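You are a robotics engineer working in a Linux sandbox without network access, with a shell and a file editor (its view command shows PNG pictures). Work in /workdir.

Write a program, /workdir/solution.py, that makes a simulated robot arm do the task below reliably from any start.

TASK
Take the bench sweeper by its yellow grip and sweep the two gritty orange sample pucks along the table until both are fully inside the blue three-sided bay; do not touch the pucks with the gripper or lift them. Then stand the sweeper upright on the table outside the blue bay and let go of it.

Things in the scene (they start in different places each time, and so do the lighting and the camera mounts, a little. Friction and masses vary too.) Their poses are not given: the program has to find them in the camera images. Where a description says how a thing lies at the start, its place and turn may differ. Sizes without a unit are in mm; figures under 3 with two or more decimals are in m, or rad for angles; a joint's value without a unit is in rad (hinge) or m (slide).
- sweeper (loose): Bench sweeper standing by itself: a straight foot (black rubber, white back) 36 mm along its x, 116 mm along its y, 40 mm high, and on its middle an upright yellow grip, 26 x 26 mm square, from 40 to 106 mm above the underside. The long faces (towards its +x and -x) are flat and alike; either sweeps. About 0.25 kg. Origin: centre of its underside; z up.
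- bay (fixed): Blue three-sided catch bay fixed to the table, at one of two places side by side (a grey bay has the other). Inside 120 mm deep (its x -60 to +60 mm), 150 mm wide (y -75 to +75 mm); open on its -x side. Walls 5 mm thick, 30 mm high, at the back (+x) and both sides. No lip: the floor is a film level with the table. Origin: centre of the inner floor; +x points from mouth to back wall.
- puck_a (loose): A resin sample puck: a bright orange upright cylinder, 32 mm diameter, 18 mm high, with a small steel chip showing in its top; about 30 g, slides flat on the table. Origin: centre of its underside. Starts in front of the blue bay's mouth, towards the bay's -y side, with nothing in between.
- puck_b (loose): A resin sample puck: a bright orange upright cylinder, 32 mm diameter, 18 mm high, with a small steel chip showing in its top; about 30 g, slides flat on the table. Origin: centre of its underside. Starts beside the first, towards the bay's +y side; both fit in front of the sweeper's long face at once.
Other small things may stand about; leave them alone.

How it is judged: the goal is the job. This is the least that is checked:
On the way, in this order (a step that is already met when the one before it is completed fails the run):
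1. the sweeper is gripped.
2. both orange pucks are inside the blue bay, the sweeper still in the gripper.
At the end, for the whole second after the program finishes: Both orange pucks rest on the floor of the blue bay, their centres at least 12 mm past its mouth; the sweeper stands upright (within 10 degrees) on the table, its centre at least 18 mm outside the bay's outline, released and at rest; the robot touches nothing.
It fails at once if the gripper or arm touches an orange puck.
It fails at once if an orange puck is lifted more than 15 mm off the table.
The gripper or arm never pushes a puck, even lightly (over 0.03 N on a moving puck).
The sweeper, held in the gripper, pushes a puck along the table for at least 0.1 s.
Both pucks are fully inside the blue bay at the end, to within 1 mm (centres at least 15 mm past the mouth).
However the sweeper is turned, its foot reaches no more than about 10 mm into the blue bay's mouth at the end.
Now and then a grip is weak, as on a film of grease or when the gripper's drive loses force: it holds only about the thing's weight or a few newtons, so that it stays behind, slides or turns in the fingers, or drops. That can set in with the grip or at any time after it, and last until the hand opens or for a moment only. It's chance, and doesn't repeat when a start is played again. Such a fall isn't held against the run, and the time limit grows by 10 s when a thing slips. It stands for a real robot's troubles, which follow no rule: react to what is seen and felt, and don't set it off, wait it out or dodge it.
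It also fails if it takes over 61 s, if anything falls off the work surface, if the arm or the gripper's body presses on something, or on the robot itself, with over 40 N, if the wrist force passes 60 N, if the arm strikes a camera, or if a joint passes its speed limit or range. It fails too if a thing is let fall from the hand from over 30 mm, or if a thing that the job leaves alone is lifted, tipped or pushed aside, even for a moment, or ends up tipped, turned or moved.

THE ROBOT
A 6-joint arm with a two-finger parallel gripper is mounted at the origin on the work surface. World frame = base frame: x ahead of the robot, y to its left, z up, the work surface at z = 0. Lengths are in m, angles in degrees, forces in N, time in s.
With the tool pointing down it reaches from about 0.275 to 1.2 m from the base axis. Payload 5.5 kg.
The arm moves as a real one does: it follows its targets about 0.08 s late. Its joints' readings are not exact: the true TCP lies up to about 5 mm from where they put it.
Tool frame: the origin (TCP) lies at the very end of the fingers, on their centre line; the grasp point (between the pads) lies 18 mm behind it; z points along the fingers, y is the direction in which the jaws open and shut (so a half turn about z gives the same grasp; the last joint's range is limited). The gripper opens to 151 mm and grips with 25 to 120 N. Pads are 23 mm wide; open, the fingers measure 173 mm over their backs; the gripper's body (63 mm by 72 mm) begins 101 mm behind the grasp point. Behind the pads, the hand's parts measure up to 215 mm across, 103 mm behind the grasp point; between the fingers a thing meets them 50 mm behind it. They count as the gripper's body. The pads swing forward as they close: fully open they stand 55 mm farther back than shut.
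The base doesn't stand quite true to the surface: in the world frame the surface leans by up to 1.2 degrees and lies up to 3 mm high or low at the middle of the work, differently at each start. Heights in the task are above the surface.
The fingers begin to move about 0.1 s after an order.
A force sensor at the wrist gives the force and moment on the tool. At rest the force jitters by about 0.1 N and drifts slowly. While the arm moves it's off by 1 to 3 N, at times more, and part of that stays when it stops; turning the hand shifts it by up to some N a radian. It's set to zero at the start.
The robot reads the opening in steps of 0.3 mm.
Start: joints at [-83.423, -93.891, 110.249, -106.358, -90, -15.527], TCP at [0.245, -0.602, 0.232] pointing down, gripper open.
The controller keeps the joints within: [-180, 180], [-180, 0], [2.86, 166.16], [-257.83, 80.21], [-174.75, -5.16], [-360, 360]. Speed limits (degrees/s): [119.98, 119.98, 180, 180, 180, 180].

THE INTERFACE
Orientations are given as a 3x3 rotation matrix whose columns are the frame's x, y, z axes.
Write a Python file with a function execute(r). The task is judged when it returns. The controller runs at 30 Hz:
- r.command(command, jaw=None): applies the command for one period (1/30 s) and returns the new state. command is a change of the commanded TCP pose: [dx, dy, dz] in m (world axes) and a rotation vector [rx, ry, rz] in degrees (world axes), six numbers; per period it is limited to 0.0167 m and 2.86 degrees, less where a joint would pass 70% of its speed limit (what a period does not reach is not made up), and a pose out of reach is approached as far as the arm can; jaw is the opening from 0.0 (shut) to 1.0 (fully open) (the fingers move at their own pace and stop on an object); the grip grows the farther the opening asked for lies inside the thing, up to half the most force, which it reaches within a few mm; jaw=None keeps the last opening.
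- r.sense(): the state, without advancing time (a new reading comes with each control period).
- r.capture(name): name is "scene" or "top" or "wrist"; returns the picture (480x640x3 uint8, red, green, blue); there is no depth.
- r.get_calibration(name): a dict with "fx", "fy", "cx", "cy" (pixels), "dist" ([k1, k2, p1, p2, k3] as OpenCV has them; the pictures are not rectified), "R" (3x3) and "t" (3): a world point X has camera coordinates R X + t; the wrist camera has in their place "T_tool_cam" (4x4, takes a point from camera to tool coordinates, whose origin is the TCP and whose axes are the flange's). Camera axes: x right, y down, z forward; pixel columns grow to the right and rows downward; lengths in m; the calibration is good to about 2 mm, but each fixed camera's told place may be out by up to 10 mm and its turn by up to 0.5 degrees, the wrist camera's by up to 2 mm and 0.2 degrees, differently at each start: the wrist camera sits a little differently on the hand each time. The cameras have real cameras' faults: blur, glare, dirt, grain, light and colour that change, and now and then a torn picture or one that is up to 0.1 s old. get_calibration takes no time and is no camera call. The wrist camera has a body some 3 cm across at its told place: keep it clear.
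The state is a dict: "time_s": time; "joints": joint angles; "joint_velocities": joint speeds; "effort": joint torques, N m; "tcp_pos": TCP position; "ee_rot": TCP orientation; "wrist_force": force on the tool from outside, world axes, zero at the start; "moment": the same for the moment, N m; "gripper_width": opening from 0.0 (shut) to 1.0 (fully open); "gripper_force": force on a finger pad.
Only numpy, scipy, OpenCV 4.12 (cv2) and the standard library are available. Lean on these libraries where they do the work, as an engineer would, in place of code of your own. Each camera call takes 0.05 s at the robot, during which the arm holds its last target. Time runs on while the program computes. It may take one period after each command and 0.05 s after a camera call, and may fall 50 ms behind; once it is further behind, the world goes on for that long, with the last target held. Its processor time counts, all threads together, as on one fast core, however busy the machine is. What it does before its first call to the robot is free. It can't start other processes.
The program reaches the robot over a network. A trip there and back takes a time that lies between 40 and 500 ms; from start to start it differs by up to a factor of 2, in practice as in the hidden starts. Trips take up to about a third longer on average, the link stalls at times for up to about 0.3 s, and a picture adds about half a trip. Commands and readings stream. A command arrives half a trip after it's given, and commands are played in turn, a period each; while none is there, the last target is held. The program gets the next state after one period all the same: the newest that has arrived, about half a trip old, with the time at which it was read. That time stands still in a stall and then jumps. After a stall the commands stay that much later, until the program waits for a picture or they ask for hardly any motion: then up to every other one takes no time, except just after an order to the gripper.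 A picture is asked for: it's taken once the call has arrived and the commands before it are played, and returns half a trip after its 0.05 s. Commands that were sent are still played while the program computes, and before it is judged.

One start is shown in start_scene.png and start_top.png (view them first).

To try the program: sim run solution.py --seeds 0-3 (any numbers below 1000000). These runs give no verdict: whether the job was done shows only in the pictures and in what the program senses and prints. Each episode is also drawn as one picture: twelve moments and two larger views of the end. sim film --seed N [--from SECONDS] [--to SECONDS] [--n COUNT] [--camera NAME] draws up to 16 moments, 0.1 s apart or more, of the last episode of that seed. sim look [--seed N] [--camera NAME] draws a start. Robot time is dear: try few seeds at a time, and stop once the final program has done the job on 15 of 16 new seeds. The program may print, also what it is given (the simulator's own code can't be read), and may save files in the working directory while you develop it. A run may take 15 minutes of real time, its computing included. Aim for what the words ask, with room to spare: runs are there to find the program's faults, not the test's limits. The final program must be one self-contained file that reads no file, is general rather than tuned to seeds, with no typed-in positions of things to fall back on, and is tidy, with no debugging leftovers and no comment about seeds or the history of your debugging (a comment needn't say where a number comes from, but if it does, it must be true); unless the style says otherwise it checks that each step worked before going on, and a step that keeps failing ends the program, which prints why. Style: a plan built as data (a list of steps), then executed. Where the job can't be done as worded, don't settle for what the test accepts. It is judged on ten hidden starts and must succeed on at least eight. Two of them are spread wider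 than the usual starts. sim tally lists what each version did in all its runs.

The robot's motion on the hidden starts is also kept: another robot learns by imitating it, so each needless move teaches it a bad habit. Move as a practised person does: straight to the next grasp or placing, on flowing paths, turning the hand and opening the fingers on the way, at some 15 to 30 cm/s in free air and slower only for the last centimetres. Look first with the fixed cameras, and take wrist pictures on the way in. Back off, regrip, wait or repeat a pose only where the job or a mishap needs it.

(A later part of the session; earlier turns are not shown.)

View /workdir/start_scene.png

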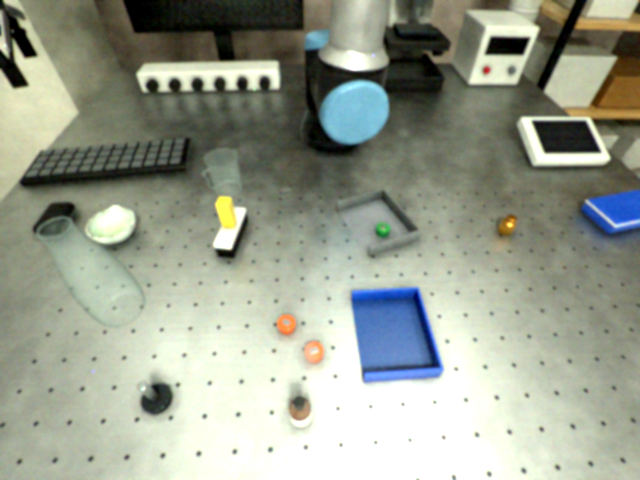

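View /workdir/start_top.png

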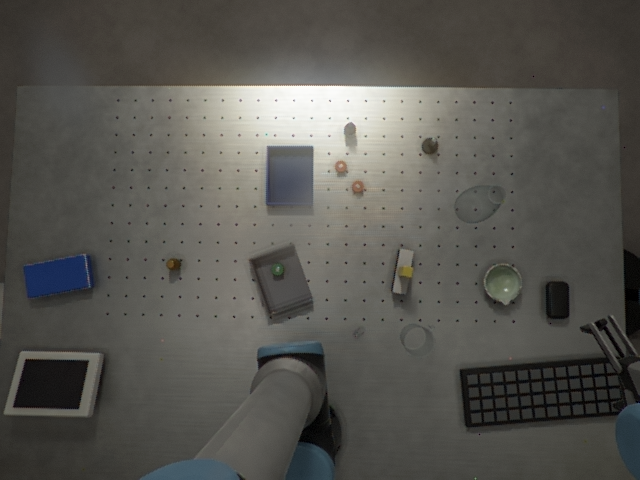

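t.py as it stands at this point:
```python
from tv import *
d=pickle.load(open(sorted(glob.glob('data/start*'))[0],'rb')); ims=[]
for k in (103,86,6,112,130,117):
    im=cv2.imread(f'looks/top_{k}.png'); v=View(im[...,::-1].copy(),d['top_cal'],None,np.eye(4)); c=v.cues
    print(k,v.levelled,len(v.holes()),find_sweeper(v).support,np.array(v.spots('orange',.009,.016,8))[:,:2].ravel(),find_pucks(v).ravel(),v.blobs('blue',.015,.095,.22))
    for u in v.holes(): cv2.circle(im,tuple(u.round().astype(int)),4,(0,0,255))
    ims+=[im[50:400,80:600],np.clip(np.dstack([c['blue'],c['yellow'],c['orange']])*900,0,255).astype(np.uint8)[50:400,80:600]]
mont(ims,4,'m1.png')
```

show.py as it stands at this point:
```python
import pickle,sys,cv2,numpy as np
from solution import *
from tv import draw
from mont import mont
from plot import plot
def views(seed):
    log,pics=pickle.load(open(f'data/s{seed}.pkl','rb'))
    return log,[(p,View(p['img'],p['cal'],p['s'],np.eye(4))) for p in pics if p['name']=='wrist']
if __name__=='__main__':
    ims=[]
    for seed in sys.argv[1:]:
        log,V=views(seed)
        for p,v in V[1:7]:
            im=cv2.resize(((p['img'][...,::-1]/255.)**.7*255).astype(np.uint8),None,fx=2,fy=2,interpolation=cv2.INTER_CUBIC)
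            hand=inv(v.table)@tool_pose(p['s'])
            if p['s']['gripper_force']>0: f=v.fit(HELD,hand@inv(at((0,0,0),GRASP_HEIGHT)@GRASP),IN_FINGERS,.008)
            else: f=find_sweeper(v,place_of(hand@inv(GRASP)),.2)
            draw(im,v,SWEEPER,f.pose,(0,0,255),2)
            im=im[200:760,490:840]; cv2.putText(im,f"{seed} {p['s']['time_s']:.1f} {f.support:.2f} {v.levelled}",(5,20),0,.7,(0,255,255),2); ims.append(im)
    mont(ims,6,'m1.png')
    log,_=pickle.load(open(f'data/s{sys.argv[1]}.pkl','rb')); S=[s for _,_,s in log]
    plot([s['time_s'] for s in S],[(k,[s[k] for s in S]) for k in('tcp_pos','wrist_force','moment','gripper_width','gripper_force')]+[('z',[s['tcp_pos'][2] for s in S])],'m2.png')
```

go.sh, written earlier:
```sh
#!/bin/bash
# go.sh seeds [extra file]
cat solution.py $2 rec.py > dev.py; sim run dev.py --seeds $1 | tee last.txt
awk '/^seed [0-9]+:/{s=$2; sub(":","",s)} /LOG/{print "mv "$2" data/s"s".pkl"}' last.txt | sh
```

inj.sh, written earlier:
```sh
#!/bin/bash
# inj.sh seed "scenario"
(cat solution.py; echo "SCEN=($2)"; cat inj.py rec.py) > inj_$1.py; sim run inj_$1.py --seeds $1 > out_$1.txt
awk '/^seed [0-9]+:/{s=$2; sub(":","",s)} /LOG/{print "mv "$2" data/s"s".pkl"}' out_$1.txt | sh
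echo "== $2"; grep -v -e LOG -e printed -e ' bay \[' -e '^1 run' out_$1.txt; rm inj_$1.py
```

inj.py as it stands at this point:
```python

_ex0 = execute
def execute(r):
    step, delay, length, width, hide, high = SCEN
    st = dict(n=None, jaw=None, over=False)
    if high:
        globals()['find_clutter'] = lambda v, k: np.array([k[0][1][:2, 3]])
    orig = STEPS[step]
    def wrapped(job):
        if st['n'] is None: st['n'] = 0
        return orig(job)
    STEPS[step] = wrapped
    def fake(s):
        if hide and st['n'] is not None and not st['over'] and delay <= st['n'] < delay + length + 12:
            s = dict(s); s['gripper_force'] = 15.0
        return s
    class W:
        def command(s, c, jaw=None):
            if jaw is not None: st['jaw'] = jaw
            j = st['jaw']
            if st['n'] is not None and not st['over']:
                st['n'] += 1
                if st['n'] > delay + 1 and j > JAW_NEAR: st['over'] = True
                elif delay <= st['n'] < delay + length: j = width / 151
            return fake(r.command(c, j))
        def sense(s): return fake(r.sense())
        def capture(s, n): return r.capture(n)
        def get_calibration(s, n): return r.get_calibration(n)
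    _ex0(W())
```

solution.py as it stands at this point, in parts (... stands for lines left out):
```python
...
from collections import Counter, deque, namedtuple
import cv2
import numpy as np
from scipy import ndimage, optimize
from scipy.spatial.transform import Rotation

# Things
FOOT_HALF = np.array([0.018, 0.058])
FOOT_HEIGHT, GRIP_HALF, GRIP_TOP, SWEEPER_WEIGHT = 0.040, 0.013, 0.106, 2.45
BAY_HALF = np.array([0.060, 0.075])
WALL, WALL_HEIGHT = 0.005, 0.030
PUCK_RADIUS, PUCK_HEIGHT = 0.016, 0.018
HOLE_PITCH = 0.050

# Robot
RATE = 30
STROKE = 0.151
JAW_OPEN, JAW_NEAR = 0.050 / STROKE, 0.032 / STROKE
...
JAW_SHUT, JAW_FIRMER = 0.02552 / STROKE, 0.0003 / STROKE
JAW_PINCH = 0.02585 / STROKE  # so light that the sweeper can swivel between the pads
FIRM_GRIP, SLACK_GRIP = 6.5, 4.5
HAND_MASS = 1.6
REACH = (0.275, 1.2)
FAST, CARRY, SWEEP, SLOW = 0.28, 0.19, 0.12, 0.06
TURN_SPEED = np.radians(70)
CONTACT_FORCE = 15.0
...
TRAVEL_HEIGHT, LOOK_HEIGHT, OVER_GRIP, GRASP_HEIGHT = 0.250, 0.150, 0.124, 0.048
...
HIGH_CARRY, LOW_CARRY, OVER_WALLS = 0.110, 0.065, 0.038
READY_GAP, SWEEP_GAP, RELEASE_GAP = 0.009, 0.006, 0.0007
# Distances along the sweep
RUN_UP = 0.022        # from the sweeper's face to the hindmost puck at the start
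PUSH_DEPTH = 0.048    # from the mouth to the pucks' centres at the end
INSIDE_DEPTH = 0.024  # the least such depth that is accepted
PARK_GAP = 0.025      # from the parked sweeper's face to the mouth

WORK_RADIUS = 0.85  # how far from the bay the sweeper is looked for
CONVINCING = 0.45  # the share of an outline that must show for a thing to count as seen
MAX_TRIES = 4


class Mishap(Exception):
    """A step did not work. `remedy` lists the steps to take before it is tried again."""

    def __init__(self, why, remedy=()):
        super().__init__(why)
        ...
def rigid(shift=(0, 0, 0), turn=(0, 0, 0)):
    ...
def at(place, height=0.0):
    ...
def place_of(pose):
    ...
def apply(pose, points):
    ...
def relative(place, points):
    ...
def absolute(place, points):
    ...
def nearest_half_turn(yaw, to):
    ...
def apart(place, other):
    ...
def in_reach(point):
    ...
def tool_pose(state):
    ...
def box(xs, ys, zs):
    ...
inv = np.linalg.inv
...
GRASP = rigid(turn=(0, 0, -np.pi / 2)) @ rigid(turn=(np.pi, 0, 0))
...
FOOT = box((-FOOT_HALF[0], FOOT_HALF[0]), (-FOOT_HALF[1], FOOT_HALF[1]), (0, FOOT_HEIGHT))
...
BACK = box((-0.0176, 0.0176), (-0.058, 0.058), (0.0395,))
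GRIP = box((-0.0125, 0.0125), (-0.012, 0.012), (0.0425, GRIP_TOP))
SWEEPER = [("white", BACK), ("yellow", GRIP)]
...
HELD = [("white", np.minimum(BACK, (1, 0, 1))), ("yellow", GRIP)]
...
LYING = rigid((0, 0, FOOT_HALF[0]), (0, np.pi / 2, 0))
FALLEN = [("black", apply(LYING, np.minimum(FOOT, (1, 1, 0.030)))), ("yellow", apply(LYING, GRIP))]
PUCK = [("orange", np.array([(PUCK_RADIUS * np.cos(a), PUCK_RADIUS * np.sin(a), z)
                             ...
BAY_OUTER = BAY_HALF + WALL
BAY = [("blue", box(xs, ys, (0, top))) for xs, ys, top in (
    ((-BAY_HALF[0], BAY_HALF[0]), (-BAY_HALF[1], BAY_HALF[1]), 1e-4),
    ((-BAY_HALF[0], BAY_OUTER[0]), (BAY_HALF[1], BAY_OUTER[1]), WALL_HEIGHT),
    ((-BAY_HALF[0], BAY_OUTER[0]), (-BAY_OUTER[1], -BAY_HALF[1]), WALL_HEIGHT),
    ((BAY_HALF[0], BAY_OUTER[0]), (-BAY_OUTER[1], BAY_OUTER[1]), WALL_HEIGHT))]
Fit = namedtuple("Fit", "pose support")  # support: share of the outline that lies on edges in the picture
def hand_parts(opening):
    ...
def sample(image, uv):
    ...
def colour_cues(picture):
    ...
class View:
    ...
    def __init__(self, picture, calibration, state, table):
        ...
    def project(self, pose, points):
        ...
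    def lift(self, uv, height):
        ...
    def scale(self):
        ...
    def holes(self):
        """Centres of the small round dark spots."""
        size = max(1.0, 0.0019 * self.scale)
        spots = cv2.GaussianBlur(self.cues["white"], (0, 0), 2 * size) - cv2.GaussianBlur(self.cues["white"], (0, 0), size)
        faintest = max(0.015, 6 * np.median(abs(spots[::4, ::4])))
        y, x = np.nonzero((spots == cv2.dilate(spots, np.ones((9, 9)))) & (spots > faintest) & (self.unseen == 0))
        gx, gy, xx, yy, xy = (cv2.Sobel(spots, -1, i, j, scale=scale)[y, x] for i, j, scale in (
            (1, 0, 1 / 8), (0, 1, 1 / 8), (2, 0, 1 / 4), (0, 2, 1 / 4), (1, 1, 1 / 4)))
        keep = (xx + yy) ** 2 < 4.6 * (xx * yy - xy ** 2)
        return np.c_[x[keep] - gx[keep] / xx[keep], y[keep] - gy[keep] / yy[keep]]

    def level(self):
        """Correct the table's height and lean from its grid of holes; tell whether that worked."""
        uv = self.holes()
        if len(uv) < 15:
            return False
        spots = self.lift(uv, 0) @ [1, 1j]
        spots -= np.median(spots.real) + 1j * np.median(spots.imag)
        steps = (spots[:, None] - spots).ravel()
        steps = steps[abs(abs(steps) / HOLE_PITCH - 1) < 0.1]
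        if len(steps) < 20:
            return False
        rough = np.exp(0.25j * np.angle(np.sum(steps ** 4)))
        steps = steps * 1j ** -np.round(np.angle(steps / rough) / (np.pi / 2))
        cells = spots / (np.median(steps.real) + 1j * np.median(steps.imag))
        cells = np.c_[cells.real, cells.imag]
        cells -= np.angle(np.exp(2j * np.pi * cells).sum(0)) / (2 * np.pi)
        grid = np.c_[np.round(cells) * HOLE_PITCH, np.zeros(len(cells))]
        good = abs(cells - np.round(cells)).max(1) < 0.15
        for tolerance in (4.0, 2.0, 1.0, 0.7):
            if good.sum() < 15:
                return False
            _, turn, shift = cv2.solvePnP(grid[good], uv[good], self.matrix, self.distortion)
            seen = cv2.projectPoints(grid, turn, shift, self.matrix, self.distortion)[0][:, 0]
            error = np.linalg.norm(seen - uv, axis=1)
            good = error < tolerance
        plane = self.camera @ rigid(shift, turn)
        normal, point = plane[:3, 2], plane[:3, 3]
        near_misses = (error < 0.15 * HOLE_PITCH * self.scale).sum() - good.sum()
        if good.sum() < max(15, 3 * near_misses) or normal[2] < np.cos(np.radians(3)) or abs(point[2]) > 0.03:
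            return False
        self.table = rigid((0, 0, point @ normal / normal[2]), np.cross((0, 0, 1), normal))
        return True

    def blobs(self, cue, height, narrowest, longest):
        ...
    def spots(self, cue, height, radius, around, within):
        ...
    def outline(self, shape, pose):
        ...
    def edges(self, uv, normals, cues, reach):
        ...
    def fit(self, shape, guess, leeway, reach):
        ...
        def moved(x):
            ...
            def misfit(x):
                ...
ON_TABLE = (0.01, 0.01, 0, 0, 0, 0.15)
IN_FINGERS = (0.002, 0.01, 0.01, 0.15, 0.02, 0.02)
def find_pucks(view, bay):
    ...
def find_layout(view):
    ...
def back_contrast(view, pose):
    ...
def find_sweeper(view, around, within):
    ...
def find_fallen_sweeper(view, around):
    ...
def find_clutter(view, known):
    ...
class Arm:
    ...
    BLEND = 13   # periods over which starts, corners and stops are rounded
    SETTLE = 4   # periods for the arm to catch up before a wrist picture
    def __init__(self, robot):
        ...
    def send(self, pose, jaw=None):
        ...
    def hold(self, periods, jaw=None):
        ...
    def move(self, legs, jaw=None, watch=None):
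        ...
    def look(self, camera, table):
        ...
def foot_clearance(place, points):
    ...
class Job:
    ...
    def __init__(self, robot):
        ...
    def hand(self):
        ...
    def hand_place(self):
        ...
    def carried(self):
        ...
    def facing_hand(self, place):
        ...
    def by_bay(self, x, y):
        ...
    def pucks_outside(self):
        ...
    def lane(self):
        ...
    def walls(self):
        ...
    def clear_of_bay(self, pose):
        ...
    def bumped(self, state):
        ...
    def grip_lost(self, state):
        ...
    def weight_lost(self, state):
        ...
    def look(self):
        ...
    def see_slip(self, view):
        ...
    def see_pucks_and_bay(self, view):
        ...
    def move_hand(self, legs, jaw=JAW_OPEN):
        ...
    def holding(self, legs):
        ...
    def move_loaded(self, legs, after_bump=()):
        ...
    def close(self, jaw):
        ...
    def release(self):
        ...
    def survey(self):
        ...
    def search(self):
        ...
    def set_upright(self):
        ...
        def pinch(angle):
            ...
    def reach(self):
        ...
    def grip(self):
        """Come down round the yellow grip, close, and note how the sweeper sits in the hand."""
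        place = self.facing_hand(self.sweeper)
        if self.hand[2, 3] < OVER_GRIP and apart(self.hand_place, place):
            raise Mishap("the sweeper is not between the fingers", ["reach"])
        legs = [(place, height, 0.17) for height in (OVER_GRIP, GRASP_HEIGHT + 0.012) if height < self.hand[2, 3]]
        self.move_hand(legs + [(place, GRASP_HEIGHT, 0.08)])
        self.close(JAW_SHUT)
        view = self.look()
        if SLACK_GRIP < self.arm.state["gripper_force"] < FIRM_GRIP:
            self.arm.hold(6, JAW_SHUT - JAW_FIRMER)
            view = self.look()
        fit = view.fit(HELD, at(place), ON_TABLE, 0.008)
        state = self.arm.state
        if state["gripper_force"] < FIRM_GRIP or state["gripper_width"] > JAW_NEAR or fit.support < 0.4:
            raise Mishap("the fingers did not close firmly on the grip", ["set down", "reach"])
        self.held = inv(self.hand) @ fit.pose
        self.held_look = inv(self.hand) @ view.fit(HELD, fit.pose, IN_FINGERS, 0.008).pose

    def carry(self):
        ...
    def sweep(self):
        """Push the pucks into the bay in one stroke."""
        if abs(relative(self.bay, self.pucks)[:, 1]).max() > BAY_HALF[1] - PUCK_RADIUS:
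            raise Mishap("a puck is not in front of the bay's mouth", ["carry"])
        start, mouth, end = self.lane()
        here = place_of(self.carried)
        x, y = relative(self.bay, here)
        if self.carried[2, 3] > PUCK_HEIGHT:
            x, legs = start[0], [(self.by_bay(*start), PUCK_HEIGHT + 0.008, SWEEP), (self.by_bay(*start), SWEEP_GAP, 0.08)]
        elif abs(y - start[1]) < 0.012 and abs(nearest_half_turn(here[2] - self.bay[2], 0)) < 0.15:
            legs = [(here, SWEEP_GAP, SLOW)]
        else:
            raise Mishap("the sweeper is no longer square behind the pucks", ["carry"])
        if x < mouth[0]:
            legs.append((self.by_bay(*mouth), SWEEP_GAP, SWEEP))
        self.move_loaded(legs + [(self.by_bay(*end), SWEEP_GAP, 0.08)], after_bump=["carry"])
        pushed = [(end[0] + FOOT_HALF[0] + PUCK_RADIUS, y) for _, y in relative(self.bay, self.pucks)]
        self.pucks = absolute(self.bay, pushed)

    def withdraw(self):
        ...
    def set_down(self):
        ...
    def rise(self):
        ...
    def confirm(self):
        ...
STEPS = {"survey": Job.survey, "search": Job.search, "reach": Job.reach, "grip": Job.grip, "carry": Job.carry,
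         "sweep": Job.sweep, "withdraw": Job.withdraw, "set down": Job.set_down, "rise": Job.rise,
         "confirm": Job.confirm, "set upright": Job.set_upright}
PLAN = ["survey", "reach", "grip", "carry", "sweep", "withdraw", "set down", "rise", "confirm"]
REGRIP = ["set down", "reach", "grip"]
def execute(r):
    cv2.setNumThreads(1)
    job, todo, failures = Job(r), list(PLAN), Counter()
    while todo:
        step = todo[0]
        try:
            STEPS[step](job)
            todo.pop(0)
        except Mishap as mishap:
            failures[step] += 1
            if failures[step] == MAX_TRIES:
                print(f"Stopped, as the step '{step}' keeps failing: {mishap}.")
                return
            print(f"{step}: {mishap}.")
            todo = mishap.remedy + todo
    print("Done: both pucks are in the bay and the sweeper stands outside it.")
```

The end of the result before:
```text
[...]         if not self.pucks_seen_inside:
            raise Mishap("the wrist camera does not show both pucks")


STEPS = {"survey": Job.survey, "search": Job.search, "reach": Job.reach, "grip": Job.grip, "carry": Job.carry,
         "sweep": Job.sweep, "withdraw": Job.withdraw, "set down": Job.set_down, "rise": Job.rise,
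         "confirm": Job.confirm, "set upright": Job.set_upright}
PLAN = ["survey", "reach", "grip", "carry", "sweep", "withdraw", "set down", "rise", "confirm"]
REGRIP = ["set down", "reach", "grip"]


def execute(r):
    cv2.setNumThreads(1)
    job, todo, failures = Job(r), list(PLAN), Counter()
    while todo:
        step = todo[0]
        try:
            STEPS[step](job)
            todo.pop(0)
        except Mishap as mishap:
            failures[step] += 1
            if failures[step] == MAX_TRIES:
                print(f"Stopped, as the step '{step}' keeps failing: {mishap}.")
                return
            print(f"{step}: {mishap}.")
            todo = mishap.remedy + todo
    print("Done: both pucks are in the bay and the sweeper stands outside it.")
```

```bash
cd /workdir; cat > t.py <<'E'
import pickle,glob,numpy as np
from solution import *
D=[];L=[]
for f in glob.glob('data/s[0-9]*.pkl'):
    log,pics=pickle.load(open(f,'rb')); P=np.cumsum([c[:3] for c,_,_ in log],0)+pics[0]['s']['tcp_pos']
    for p in pics:
        if p['name']=='wrist': D.append((round(np.linalg.norm(P[p['k']-1]-p['s']['tcp_pos'])*1000,2),f)); L.append(View(p['img'],p['cal'],p['s'],np.eye(4)).levelled)
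print(len(D),sorted(D)[-6:],np.mean(L))
E
python3 t.py
python3 - <<'E'
s=open('/workdir/solution.py').read()
def rep(a,b):
    global s
    assert s.count(a)==1,(s.count(a),a); s=s.replace(a,b)
rep("FOOT_HEIGHT, GRIP_HALF, GRIP_TOP, SWEEPER_WEIGHT = 0.040, 0.013, 0.106, 2.45","FOOT_HEIGHT, GRIP_TOP, SWEEPER_WEIGHT = 0.040, 0.106, 2.45")
rep("WORK_RADIUS = 0.85  #","# Looking and checking\nWORK_RADIUS = 0.85  #")
rep("CONVINCING = 0.45  #","CONVINCING = 0.45   #")
rep("MAX_TRIES = 4\n","MAX_TRIES = 4       # failures of one step that end the job\n")
rep('''        size = max(1.0, 0.0019 * self.scale)
        spots = cv2.GaussianBlur(self.cues["white"], (0, 0), 2 * size) - cv2.GaussianBlur(self.cues["white"], (0, 0), size)''','''        size, lightness = max(1.0, 0.0019 * self.scale), self.cues["white"]
        spots = cv2.GaussianBlur(lightness, (0, 0), 2 * size) - cv2.GaussianBlur(lightness, (0, 0), size)''')
rep('''        spots = self.lift(uv, 0) @ [1, 1j]
''','''        # Number the holes along the grid's own axes, which the steps between neighbours give.
        spots = self.lift(uv, 0) @ [1, 1j]
''')
rep('''            x, legs = start[0], [(self.by_bay(*start), PUCK_HEIGHT + 0.008, SWEEP), (self.by_bay(*start), SWEEP_GAP, 0.08)]
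''','''            x, behind = start[0], self.by_bay(*start)
            legs = [(behind, PUCK_HEIGHT + 0.008, SWEEP), (behind, SWEEP_GAP, 0.08)]
''')
rep('''    print("Done: both pucks are in the bay and the sweeper stands outside it.")''','''    depths = 1000 * (relative(job.bay, job.pucks)[:, 0] + BAY_HALF[0])
    distance = -1000 * (relative(job.bay, job.sweeper)[0] + BAY_HALF[0])
    print(f"Done: the pucks' centres are {depths[0]:.0f} and {depths[1]:.0f} mm past the bay's mouth; "
          f"the sweeper stands with its centre {distance:.0f} mm before it.")''')
open('/workdir/solution.py','w').write(s)
E
awk 'length>120{print FILENAME": "FNR}' solution.py; sed -n 305,605p solution.py
```

```text
225 [(np.float64(0.51), 'data/s16.pkl'), (np.float64(0.52), 'data/s7.pkl'), (np.float64(0.53), 'data/s0.pkl'), (np.float64(0.56), 'data/s5.pkl'), (np.float64(1.29), 'data/s32.pkl'), (np.float64(2.74), 'data/s20.pkl')] 1.0

    def edges(self, uv, normals, cues, reach):
        """Offset and strength of the best edge within `reach` pixels along each normal."""
        along = np.arange(-reach, reach + 0.1, 0.25)
        lines = uv[:, None] + along[:, None] * normals[:, None]
        fall = np.zeros(lines.shape[:2])
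        for cue in set(cues):
            own, image = cues == cue, self.cues[cue]
            half = normals[own, None] * (1.0 if cue == "white" else 2.0)
            drop = sample(image, lines[own] - half) - sample(image, lines[own] + half)
            # The white back is darker than the table only under glare.
            fall[own] = np.maximum(drop, -0.4 * drop) if cue == "white" else drop
        return along[(fall * (1 - 0.2 * (along / reach) ** 2)).argmax(1)], fall.max(1)

    def fit(self, shape, guess, leeway, reach):
        """Move a shape onto the edges within `reach` metres.

        `leeway` is the expected error of the guess: three shifts and three turns in the shape's own frame.
        """
        leeway = np.asarray(leeway, float)
        free = np.flatnonzero(leeway)

        def moved(x):
            change = np.zeros(6)
            change[free] = x * leeway[free]
            return guess @ rigid(change[:3], change[3:])

        x = np.zeros(len(free))
        for pixels in np.geomspace(max(3.0, reach * self.scale), 3.0, 3):
            points, normals, cues = self.outline(shape, moved(x))
            if len(points) < 10:
                return Fit(guess, 0.0)
            uv = self.project(moved(x), points)
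            offsets, strength = self.edges(uv, normals, cues, pixels)
            goal = uv + offsets[:, None] * normals
            weight = np.clip(strength / 0.08, 0, 1)

            def misfit(x):
                return ((self.project(moved(x), points) - goal) * normals).sum(1)

            x = optimize.least_squares(lambda x: np.r_[weight * misfit(x), x], x, loss="cauchy",
                                       f_scale=pixels / 4, max_nfev=5).x
        return Fit(moved(x), float(np.mean(weight * (abs(misfit(x)) < 1.3))))


ON_TABLE = (0.01, 0.01, 0, 0, 0, 0.15)
IN_FINGERS = (0.002, 0.01, 0.01, 0.15, 0.02, 0.02)


def find_pucks(view, bay):
    """Centres of the orange pucks in and around the bay, the clearest first."""
    pucks = []
    for spot in view.spots("orange", PUCK_HEIGHT / 2, PUCK_RADIUS, bay, 0.35)[:4]:
        fit = view.fit(PUCK, at((*spot, 0)), (0.01, 0.01, 0, 0, 0, 0), 0.006)
        if fit.support > 0.5 and all(np.linalg.norm(fit.pose[:2, 3] - p) > 1.5 * PUCK_RADIUS for p in pucks):
            pucks.append(fit.pose[:2, 3])
    return np.reshape(pucks, (-1, 2))


def find_layout(view):
    """The bay's place and the two pucks before its mouth, or None."""
    best, layout = CONVINCING, None
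    for patch in view.blobs("blue", WALL_HEIGHT / 2, 0.090, 0.220):
        pucks = find_pucks(view, patch)
        for quarter in range(4):
            place = patch + (0, 0, quarter * np.pi / 2)
            x, y = relative(place, pucks).T
            ahead = pucks[(x < -BAY_HALF[0]) & (abs(y) < BAY_OUTER[1] + 0.01)]
            if len(ahead) >= 2 and (fit := view.fit(BAY, at(place), ON_TABLE, 0.015)).support > best:
                best, layout = fit.support, (place_of(fit.pose), ahead[:2])
    return layout


def back_contrast(view, pose):
    """How well the foot's white back stands out from its surroundings if the sweeper has this pose."""
    rim = [(x, y) for x in (-1, 1) for y in np.linspace(-0.9, 0.9, 18) if abs(y) > 0.3]
    rim += [(x, y) for y in (-1, 1) for x in np.linspace(-0.7, 0.7, 4)]
    points = np.c_[rim * FOOT_HALF, np.full(len(rim), FOOT_HEIGHT)]
    out = np.c_[np.trunc(rim), np.zeros(len(rim))] * 0.004
    inner, outer = view.project(pose, points - out), view.project(pose, points + out)
    drop = (sample(view.cues["white"], inner) - sample(view.cues["white"], outer)) * (sample(view.unseen, outer) == 0)
    return np.mean(np.tanh(np.maximum(drop, -0.3 * drop) / 0.12))


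def find_sweeper(view, around, within):
    """The best fit of the upright sweeper at a place, or at a yellow spot up to a distance from there."""
    guesses = [at(around)]
    for spot in view.spots("yellow", 0.8 * GRIP_TOP, 0.02, around, within)[:3]:
        guesses.append(max((at((*spot, yaw)) for yaw in np.radians(np.arange(0, 180, 6))),
                           key=lambda pose: back_contrast(view, pose)))
    best = Fit(None, 0.0)
    for guess in guesses:
        fit = view.fit(SWEEPER, guess, ON_TABLE, 0.008)
        yellow = sample(view.cues["yellow"], view.project(fit.pose, [(0, 0, z) for z in (0.08, 0.09, 0.1)])).mean()
        support = fit.support * np.clip(yellow / 0.12, 0, 1)
        if support > best.support:
            best = Fit(fit.pose, support)
    return best


def find_fallen_sweeper(view, around):
    """The best fit, near a place, of the sweeper lying on a long face: a black foot beside a yellow spot."""
    face = box((0.008, 0.022), np.linspace(-0.05, 0.05, 7), (2 * FOOT_HALF[0],))
    fits = [Fit(None, 0.0)]
    for spot in view.spots("yellow", FOOT_HALF[0], 0.02, around, 0.35)[:3]:
        guesses = [at((*spot, yaw)) @ rigid((-GRIP[:, 2].mean(), 0, 0)) for yaw in np.radians(np.arange(0, 360, 6))]
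        pixels = [view.project(pose, face) for pose in guesses]
        darkness = [np.mean(sample(view.cues["black"], uv) - sample(view.unseen, uv)) for uv in pixels]
        fits.append(view.fit(FALLEN, guesses[np.argmax(darkness)], ON_TABLE, 0.012))
    return max(fits, key=lambda fit: fit.support)


def find_clutter(view, known):
    """Points on the table under dark or coloured things, apart from the known (shape, pose) pairs."""
    lightness = cv2.medianBlur(view.cues["white"], 5)
    span = 2 * int(0.04 * view.scale) + 1
    dark = cv2.morphologyEx(lightness, cv2.MORPH_BLACKHAT, np.ones((span, span))) > 0.22
    coloured = cv2.medianBlur(np.maximum(view.cues["yellow"], view.cues["orange"]), 5) > 0.10
    mask = (dark | coloured).astype(np.uint8)
    for shape, pose in known:
        corners = view.project(pose, np.vstack([part for _, part in shape]))
        hull = cv2.convexHull(corners.round().astype(np.int32))
        cv2.fillConvexPoly(mask, hull, 0)
        cv2.polylines(mask, [hull], True, 0, int(0.024 * view.scale))
    pixels = cv2.findNonZero(cv2.morphologyEx(mask, cv2.MORPH_OPEN, np.ones((4, 4))))
    return np.empty((0, 2)) if pixels is None else view.lift(pixels[::3], 0.02)


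# ---------------------------------------------------------------- arm

class Arm:
    """Smooth paths for the hand, watched through the robot's senses."""

    BLEND = 13   # periods over which starts, corners and stops are rounded
    SETTLE = 4   # periods for the arm to catch up before a wrist picture

    def __init__(self, robot):
        self.robot = robot
        self.state = robot.sense()
        self.target = tool_pose(self.state)

    def send(self, pose, jaw=None):
        turn = Rotation.from_matrix(pose[:3, :3] @ self.target[:3, :3].T).as_rotvec(degrees=True)
        self.state = self.robot.command([*(pose[:3, 3] - self.target[:3, 3]), *turn], jaw)
        self.target = pose

    def hold(self, periods, jaw=None):
        for _ in range(periods):
            self.send(self.target, jaw)

    def move(self, legs, jaw=None, watch=None):
        """Pass through the (pose, speed) pairs. If `watch` objects to a reading, brake and return its objection."""
        start = self.target[:3, :3]
        knots = [np.r_[self.target[:3, 3], 0, 0, 0]]
        times = [0.0]
        for pose, speed in legs:
            knots.append(np.r_[pose[:3, 3], Rotation.from_matrix(pose[:3, :3] @ start.T).as_rotvec()])
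            shift, turn = np.linalg.norm((knots[-1] - knots[-2]).reshape(2, 3), axis=1)
            times.append(times[-1] + RATE * max(shift / speed, turn / TURN_SPEED, 1e-3))
        ticks = np.arange(1 - self.BLEND, np.ceil(times[-1]) + self.BLEND)
        window = np.hanning(self.BLEND + 2)[1:-1]
        path = [np.convolve(np.interp(ticks, times, k), window / window.sum(), "valid") for k in np.transpose(knots)]

        tick, pace, objection = 0.0, 1.0, None
        while tick < len(path[0]) - 1 and pace > 0:
            tick += pace
            point = [np.interp(tick, np.arange(len(p)), p) for p in path]
            pose = rigid(point[:3], point[3:])
            pose[:3, :3] = pose[:3, :3] @ start
            self.send(pose, jaw)
            objection = objection or (watch and watch(self.state))
            if objection:
                pace -= 0.25
        return objection

    def look(self, camera, table):
        if camera == "wrist":
            self.hold(self.SETTLE)
        picture = self.robot.capture(camera)
        self.state = self.robot.sense()
        return View(picture, self.robot.get_calibration(camera), self.state, table)


# ---------------------------------------------------------------- the job

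def foot_clearance(place, points):
    """Distance from the foot's outline to the nearest of some points on the table."""
    gaps = np.maximum(abs(relative(place, points)) - FOOT_HALF, 0)
    return np.linalg.norm(gaps, axis=1).min(initial=np.inf)


class Job:
    """What is known about the scene, and the steps that change it."""

    def __init__(self, robot):
        self.arm = Arm(robot)
        self.table = np.eye(4)     # the table's frame in the world
        self.sweeper = None        # its place when last seen standing
        self.surveyed = None       # that place as told by the camera that gave the layout
        self.bay = self.pucks = None
        self.pucks_sure = False    # whether their places are known well enough to come down behind them
        self.clutter = np.empty((0, 2))
        self.held = None           # the sweeper's pose in the hand
        self.held_look = None      # that pose as a free fit in the wrist picture gives it
        self.slipped = False
        self.pucks_seen_inside = False
        self.empty_force = np.zeros(3)
        self.loads = deque(maxlen=6)

    # ---- poses

    @property
    def hand(self):
        return inv(self.table) @ self.arm.target

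    @property
    def hand_place(self):
        """The place of a sweeper that the hand is right over."""
        return place_of(self.hand @ inv(GRASP))

    @property
    def carried(self):
        return self.hand @ self.held

    def facing_hand(self, place):
        """The place, or its twin half a turn round, whichever the hand turns less to."""
        return np.array([*place[:2], nearest_half_turn(place[2], self.hand_place[2])])

    def by_bay(self, x, y):
        """The sweeper's place when it is square to the bay, at (x, y) in the bay's frame."""
        return self.facing_hand(place_of(at(self.bay) @ at((x, y, 0))))

    def pucks_outside(self):
        """The pucks that are not yet well inside the bay, in the bay's frame."""
        pucks = relative(self.bay, self.pucks)
        return pucks[(pucks[:, 0] < INSIDE_DEPTH - BAY_HALF[0]) | (abs(pucks[:, 1]) > BAY_HALF[1])]

    def lane(self):
        """The sweeper's (x, y) in the bay's frame at the start of the sweep, at the mouth and at the end."""
        pucks = relative(self.bay, self.pucks)
        middle = pucks[:, 1].mean()
        side = np.clip(middle / 2, -0.006, 0.006)
        mouth = (-BAY_HALF[0] - FOOT_HALF[0] - 0.008, side)
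        start = min(mouth, (pucks[:, 0].min() - PUCK_RADIUS - RUN_UP - FOOT_HALF[0], middle))
        return start, mouth, (-BAY_HALF[0] + PUSH_DEPTH - PUCK_RADIUS - FOOT_HALF[0], side)

    def walls(self):
        """Points along the bay's walls."""
        return apply(at(self.bay), np.vstack([np.linspace(part[0], part[-1], 12) for _, part in BAY[1:]]))[:, :2]

    def clear_of_bay(self, pose):
        return relative(self.bay, apply(pose, FOOT))[:, 0].max() < -BAY_HALF[0] - 0.008

    # ---- feeling

    def bumped(self, state):
        return np.linalg.norm(state["wrist_force"] - self.empty_force) > CONTACT_FORCE and "the hand met something"

    def grip_lost(self, state):
        return state["gripper_force"] < SLACK_GRIP and "the grip went slack"

    def weight_lost(self, state):
        if (inv(self.table) @ tool_pose(state) @ self.held)[2, 3] < 0.003:
            self.loads.clear()
        elif not self.loads or state["time_s"] > self.loads[-1][0]:
            self.loads.append((state["time_s"], state["tcp_pos"][2], self.empty_force[2] - state["wrist_force"][2]))
        if len(self.loads) < self.loads.maxlen:
            return False
        times, heights, loads = np.transpose(self.loads)
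        inertia = HAND_MASS * 2 * np.polyfit(times - times[0], heights, 2)[0]
        return np.median(loads) - inertia < 0.35 * SWEEPER_WEIGHT and "the weight is gone"

    # ---- looking

    def look(self):
        """A wrist picture; a spoilt one, in which the table's holes do not line up, is taken again."""
        for _ in range(2):
            view = self.arm.look("wrist", self.table)
            if view.levelled:
                break
        self.table = view.table
        return view

    def see_slip(self, view):
        """Tell whether the sweeper has moved in the fingers or is held weakly; if so, find where it is now."""
        expected = self.hand @ self.held_look
        fit = view.fit(HELD, expected, IN_FINGERS, 0.008)
        points = view.outline(HELD, expected)[0]
        pixels = np.linalg.norm(view.project(fit.pose, points) - view.project(expected, points), axis=1)
        if fit.support > 0.4 and np.percentile(pixels, 90) < 3.5 and not self.grip_lost(self.arm.state):
            return False

        standing = find_sweeper(view, place_of(expected), 0.25)
        hanging = max([fit] + [view.fit(HELD, expected @ rigid((0, 0, -drop)), IN_FINGERS, 0.01)
                               for drop in np.arange(0.01, min(0.06, expected[2, 3] + 0.01), 0.01)],
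                      key=lambda fit: fit.support)
        if hanging.support > max(0.5, standing.support) and self.arm.state["gripper_force"] > 0:
            pose = hanging.pose @ inv(self.held_look) @ self.held
            self.sweeper, self.held = place_of(pose), inv(self.hand) @ pose
        else:
            self.sweeper, self.held = place_of(standing.pose if standing.support > 0.5 else expected), None
```

```bash
cd /workdir; python3 - <<'E'
s=open('/workdir/solution.py').read()
def rep(a,b):
    global s
    assert s.count(a)==1,(s.count(a),a); s=s.replace(a,b)
rep('''    @property
    def hand(self):
        return inv(self.table) @ self.arm.target
''','''    @property
    def hand(self):
        """The hand's commanded pose."""
        return inv(self.table) @ self.arm.target

    @property
    def hand_read(self):
        """The hand's pose by the latest reading."""
        return inv(self.table) @ tool_pose(self.arm.state)
''')
rep("expected = self.hand @ self.held_look","expected = self.hand_read @ self.held_look")
rep("place_of(pose), inv(self.hand) @ pose","place_of(pose), inv(self.hand_read) @ pose")
rep("self.held = inv(self.hand) @ fit.pose","self.held = inv(self.hand_read) @ fit.pose")
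rep("self.held_look = inv(self.hand) @","self.held_look = inv(self.hand_read) @")
open('/workdir/solution.py','w').write(s)
E
sim run solution.py --seeds 200-207 | tee f1.txt
```

```text
seed 200: ran (15.32 s, 0.47 s of it while the program computed)
  peaks (forces smoothed over 0.04 s; joint_speed as a share of its limit): {'wrist_N': 3.91, 'joint_speed': 0.46}
  printed:
    carry: the weight is gone, but the sweeper is still held.
    Done: the pucks' centres are 50 and 51 mm past the bay's mouth; the sweeper stands with its centre 42 mm before it.
seed 201: ran (14.53 s, 0.6 s of it while the program computed)
  peaks (forces smoothed over 0.04 s; joint_speed as a share of its limit): {'wrist_N': 4.31, 'joint_speed': 0.23}
  printed:
    Done: the pucks' centres are 50 and 50 mm past the bay's mouth; the sweeper stands with its centre 42 mm before it.
seed 202: ran (15.37 s, 0.55 s of it while the program computed)
  peaks (forces smoothed over 0.04 s; joint_speed as a share of its limit): {'wrist_N': 4.42, 'joint_speed': 0.27}
  printed:
    Done: the pucks' centres are 50 and 51 mm past the bay's mouth; the sweeper stands with its centre 41 mm before it.
seed 203: ran (14.68 s, 0.5 s of it while the program computed)
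  peaks (forces smoothed over 0.04 s; joint_speed as a share of its limit): {'wrist_N': 4.67, 'joint_speed': 0.26}
  printed:
    Done: the pucks' centres are 49 and 50 mm past the bay's mouth; the sweeper stands with its centre 42 mm before it.
seed 204: ran (15.3 s, 0.49 s of it while the program computed)
  peaks (forces smoothed over 0.04 s; joint_speed as a share of its limit): {'wrist_N': 4.57, 'joint_speed': 0.22}
  printed:
    Done: the pucks' centres are 50 and 50 mm past the bay's mouth; the sweeper stands with its centre 42 mm before it.
seed 205: ran (14.99 s, 0.5 s of it while the program computed)
  peaks (forces smoothed over 0.04 s; joint_speed as a share of its limit): {'wrist_N': 6.39, 'joint_speed': 0.51}
  printed:
    Done: the pucks' centres are 51 and 52 mm past the bay's mouth; the sweeper stands with its centre 41 mm before it.
seed 206: ran (14.65 s, 0.46 s of it while the program computed)
  peaks (forces smoothed over 0.04 s; joint_speed as a share of its limit): {'wrist_N': 4.44, 'joint_speed': 0.24}
  printed:
    Done: the pucks' centres are 51 and 50 mm past the bay's mouth; the sweeper stands with its centre 42 mm before it.
seed 207: ran (14.85 s, 0.48 s of it while the program computed)
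  peaks (forces smoothed over 0.04 s; joint_speed as a share of its limit): {'wrist_N': 3.92, 'joint_speed': 0.2}
  printed:
    Done: the pucks' centres are 50 and 50 mm past the bay's mouth; the sweeper stands with its centre 41 mm before it.
seed 200 drawn, picture: /workdir/pics/film_49_200.png
seed 201 drawn, picture: /workdir/pics/film_49_201.png
seed 202 drawn, picture: /workdir/pics/film_49_202.png
seed 203 drawn, picture: /workdir/pics/film_49_203.png
seed 204 drawn, picture: /workdir/pics/film_49_204.png
seed 205 drawn, picture: /workdir/pics/film_49_205.png
seed 206 drawn, picture: /workdir/pics/film_49_206.png
seed 207 drawn, picture: /workdir/pics/film_49_207.png
8 run
```

```bash
cd /workdir; ./go.sh 200 | grep -v drawn; cat > t.py <<'E'
from show import *
log,pics=pickle.load(open(f'data/s200.pkl','rb')); S=[s for _,_,s in log]
print([(round(p['s']['time_s'],2),p['s']['wrist_force'].round(2)) for p in pics])
plot([s['time_s'] for s in S],[('fz',[np.clip(s['wrist_force'][2],-5,3) for s in S]),('z',[s['tcp_pos'][2] for s in S]),('speed',[np.linalg.norm(c[:3])*30 for c,_,_ in log])],'m2.png',H=260)
E
python3 t.py
```

View /workdir/m2.png

```text
seed 200: ran (14.69 s, 0.54 s of it while the program computed)
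  peaks (forces smoothed over 0.04 s; joint_speed as a share of its limit): {'wrist_N': 3.91, 'joint_speed': 0.46}
  printed:
    Done: the pucks' centres are 50 and 51 mm past the bay's mouth; the sweeper stands with its centre 41 mm before it.
    LOG data/r_bc6229.pkl
1 run
[(0.27, array([-0.02, -0.05,  0.1 ])), (3.08, array([ 0.01, -0.3 ,  0.02])), (5.03, array([-1.73,  2.03,  2.6 ])), (7.33, array([ 0.11, -0.07, -2.23])), (10.8, array([-0.04,  0.08, -2.45])), (13.18, array([-0.14, -0.28, -0.14]))]
```

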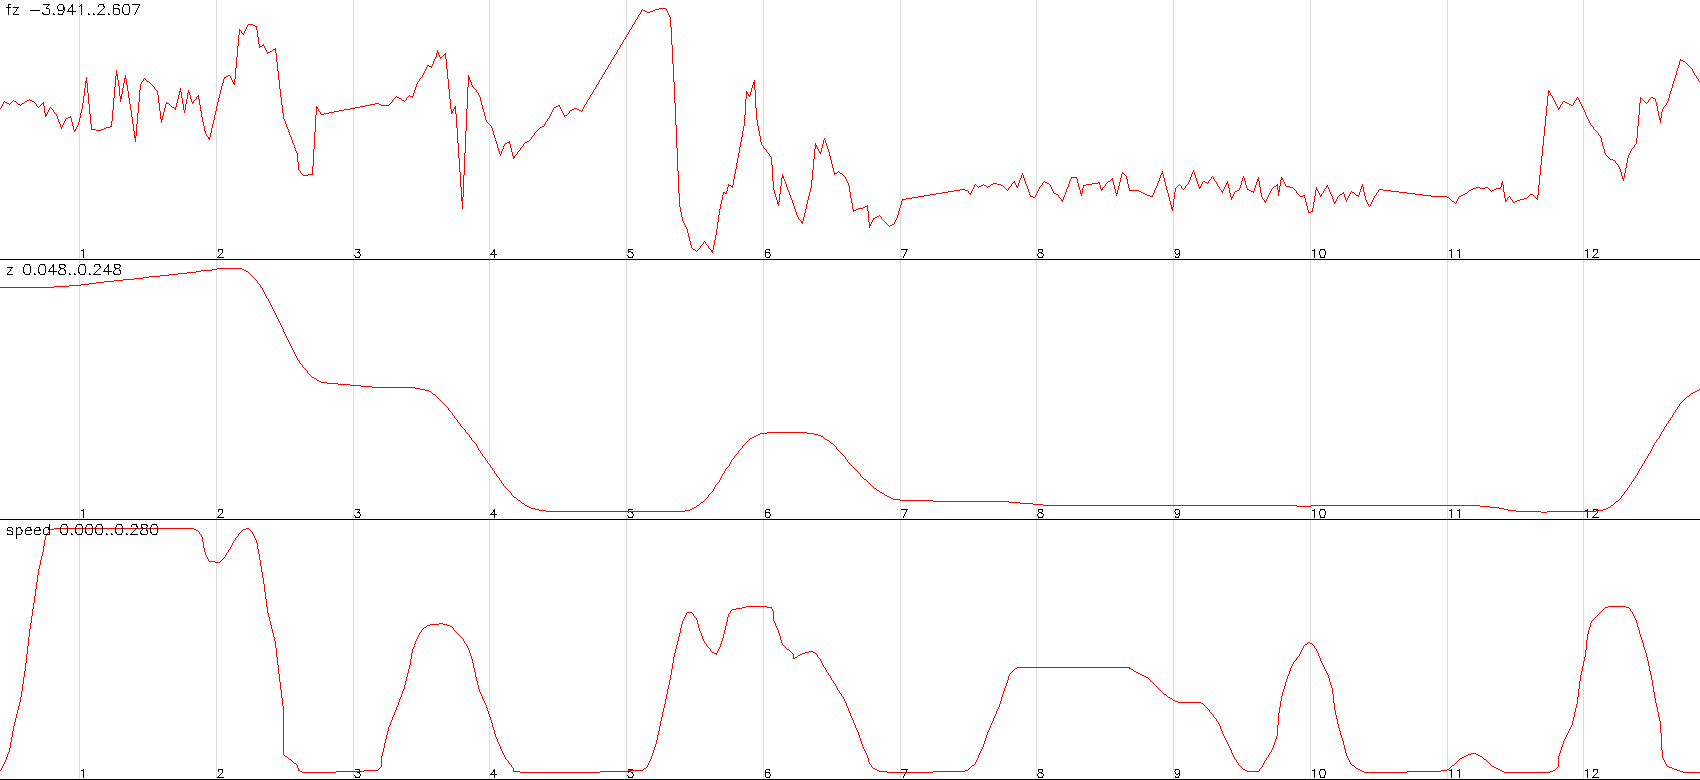

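```bash
cd /workdir; python3 - <<'E'
s=open('/workdir/solution.py').read()
def rep(a,b):
    global s
    assert s.count(a)==1,(s.count(a),a); s=s.replace(a,b)
rep('''        if (inv(self.table) @ tool_pose(state) @ self.held)[2, 3] < 0.003:
''','''        """Near the table a slipping sweeper lands while still between the pads; only its weight tells."""
        if not 0.003 < (inv(self.table) @ tool_pose(state) @ self.held)[2, 3] < PUCK_HEIGHT:
''')
open('/workdir/solution.py','w').write(s)
E
sed -i "s/s = dict(s); s\['gripper_force'\] = 15.0/s = dict(s); s['gripper_force'] = 9.0 if s['tcp_pos'][2] < 0.105 else s['gripper_force']/" inj.py
./inj.sh 36 "'carry',0,999,26.3,1,0"; ./inj.sh 60 "'carry',28,999,26.3,1,0"; ./inj.sh 93 "'sweep',25,999,26.3,1,0"; ./inj.sh 39 "'carry',40,2,27,1,0"
```

```text
== 'carry',0,999,26.3,1,0
seed 36: ran (20.73 s, 0.76 s of it while the program computed)
  peaks (forces smoothed over 0.04 s; joint_speed as a share of its limit): {'wrist_N': 4.97, 'joint_speed': 0.34}
    carry: the grip went slack and the sweeper has slipped.
    grip: the sweeper is not between the fingers.
    Done: the pucks' centres are 50 and 50 mm past the bay's mouth; the sweeper stands with its centre 42 mm before it.
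seed 36 drawn, picture: /workdir/pics/film_51_36.png
== 'carry',28,999,26.3,1,0
seed 60: ran (12.31 s, 0.59 s of it while the program computed)
  peaks (forces smoothed over 0.04 s; joint_speed as a share of its limit): {'wrist_N': 58.97, 'joint_speed': 0.39}
    carry: the grip went slack and the sweeper has slipped.
    reach: the wrist camera does not show the sweeper standing.
    reach: the hand met something.
    reach: the hand met something.
    Stopped, as the step 'reach' keeps failing: the hand met something.
seed 60 drawn, picture: /workdir/pics/film_52_60.png
== 'sweep',25,999,26.3,1,0
seed 93: ran (17.88 s, 0.72 s of it while the program computed)
  peaks (forces smoothed over 0.04 s; joint_speed as a share of its limit): {'wrist_N': 10.42, 'joint_speed': 0.23}
    sweep: the weight is gone and the sweeper has slipped.
    Done: the pucks' centres are 50 and 50 mm past the bay's mouth; the sweeper stands with its centre 41 mm before it.
seed 93 drawn, picture: /workdir/pics/film_53_93.png
== 'carry',40,2,27,1,0
seed 39: ran (18.92 s, 0.87 s of it while the program computed)
  peaks (forces smoothed over 0.04 s; joint_speed as a share of its limit): {'wrist_N': 5.16, 'joint_speed': 0.22}
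    carry: the grip went slack and the sweeper has slipped.
    Done: the pucks' centres are 50 and 50 mm past the bay's mouth; the sweeper stands with its centre 41 mm before it.
seed 39 drawn, picture: /workdir/pics/film_54_39.png
```

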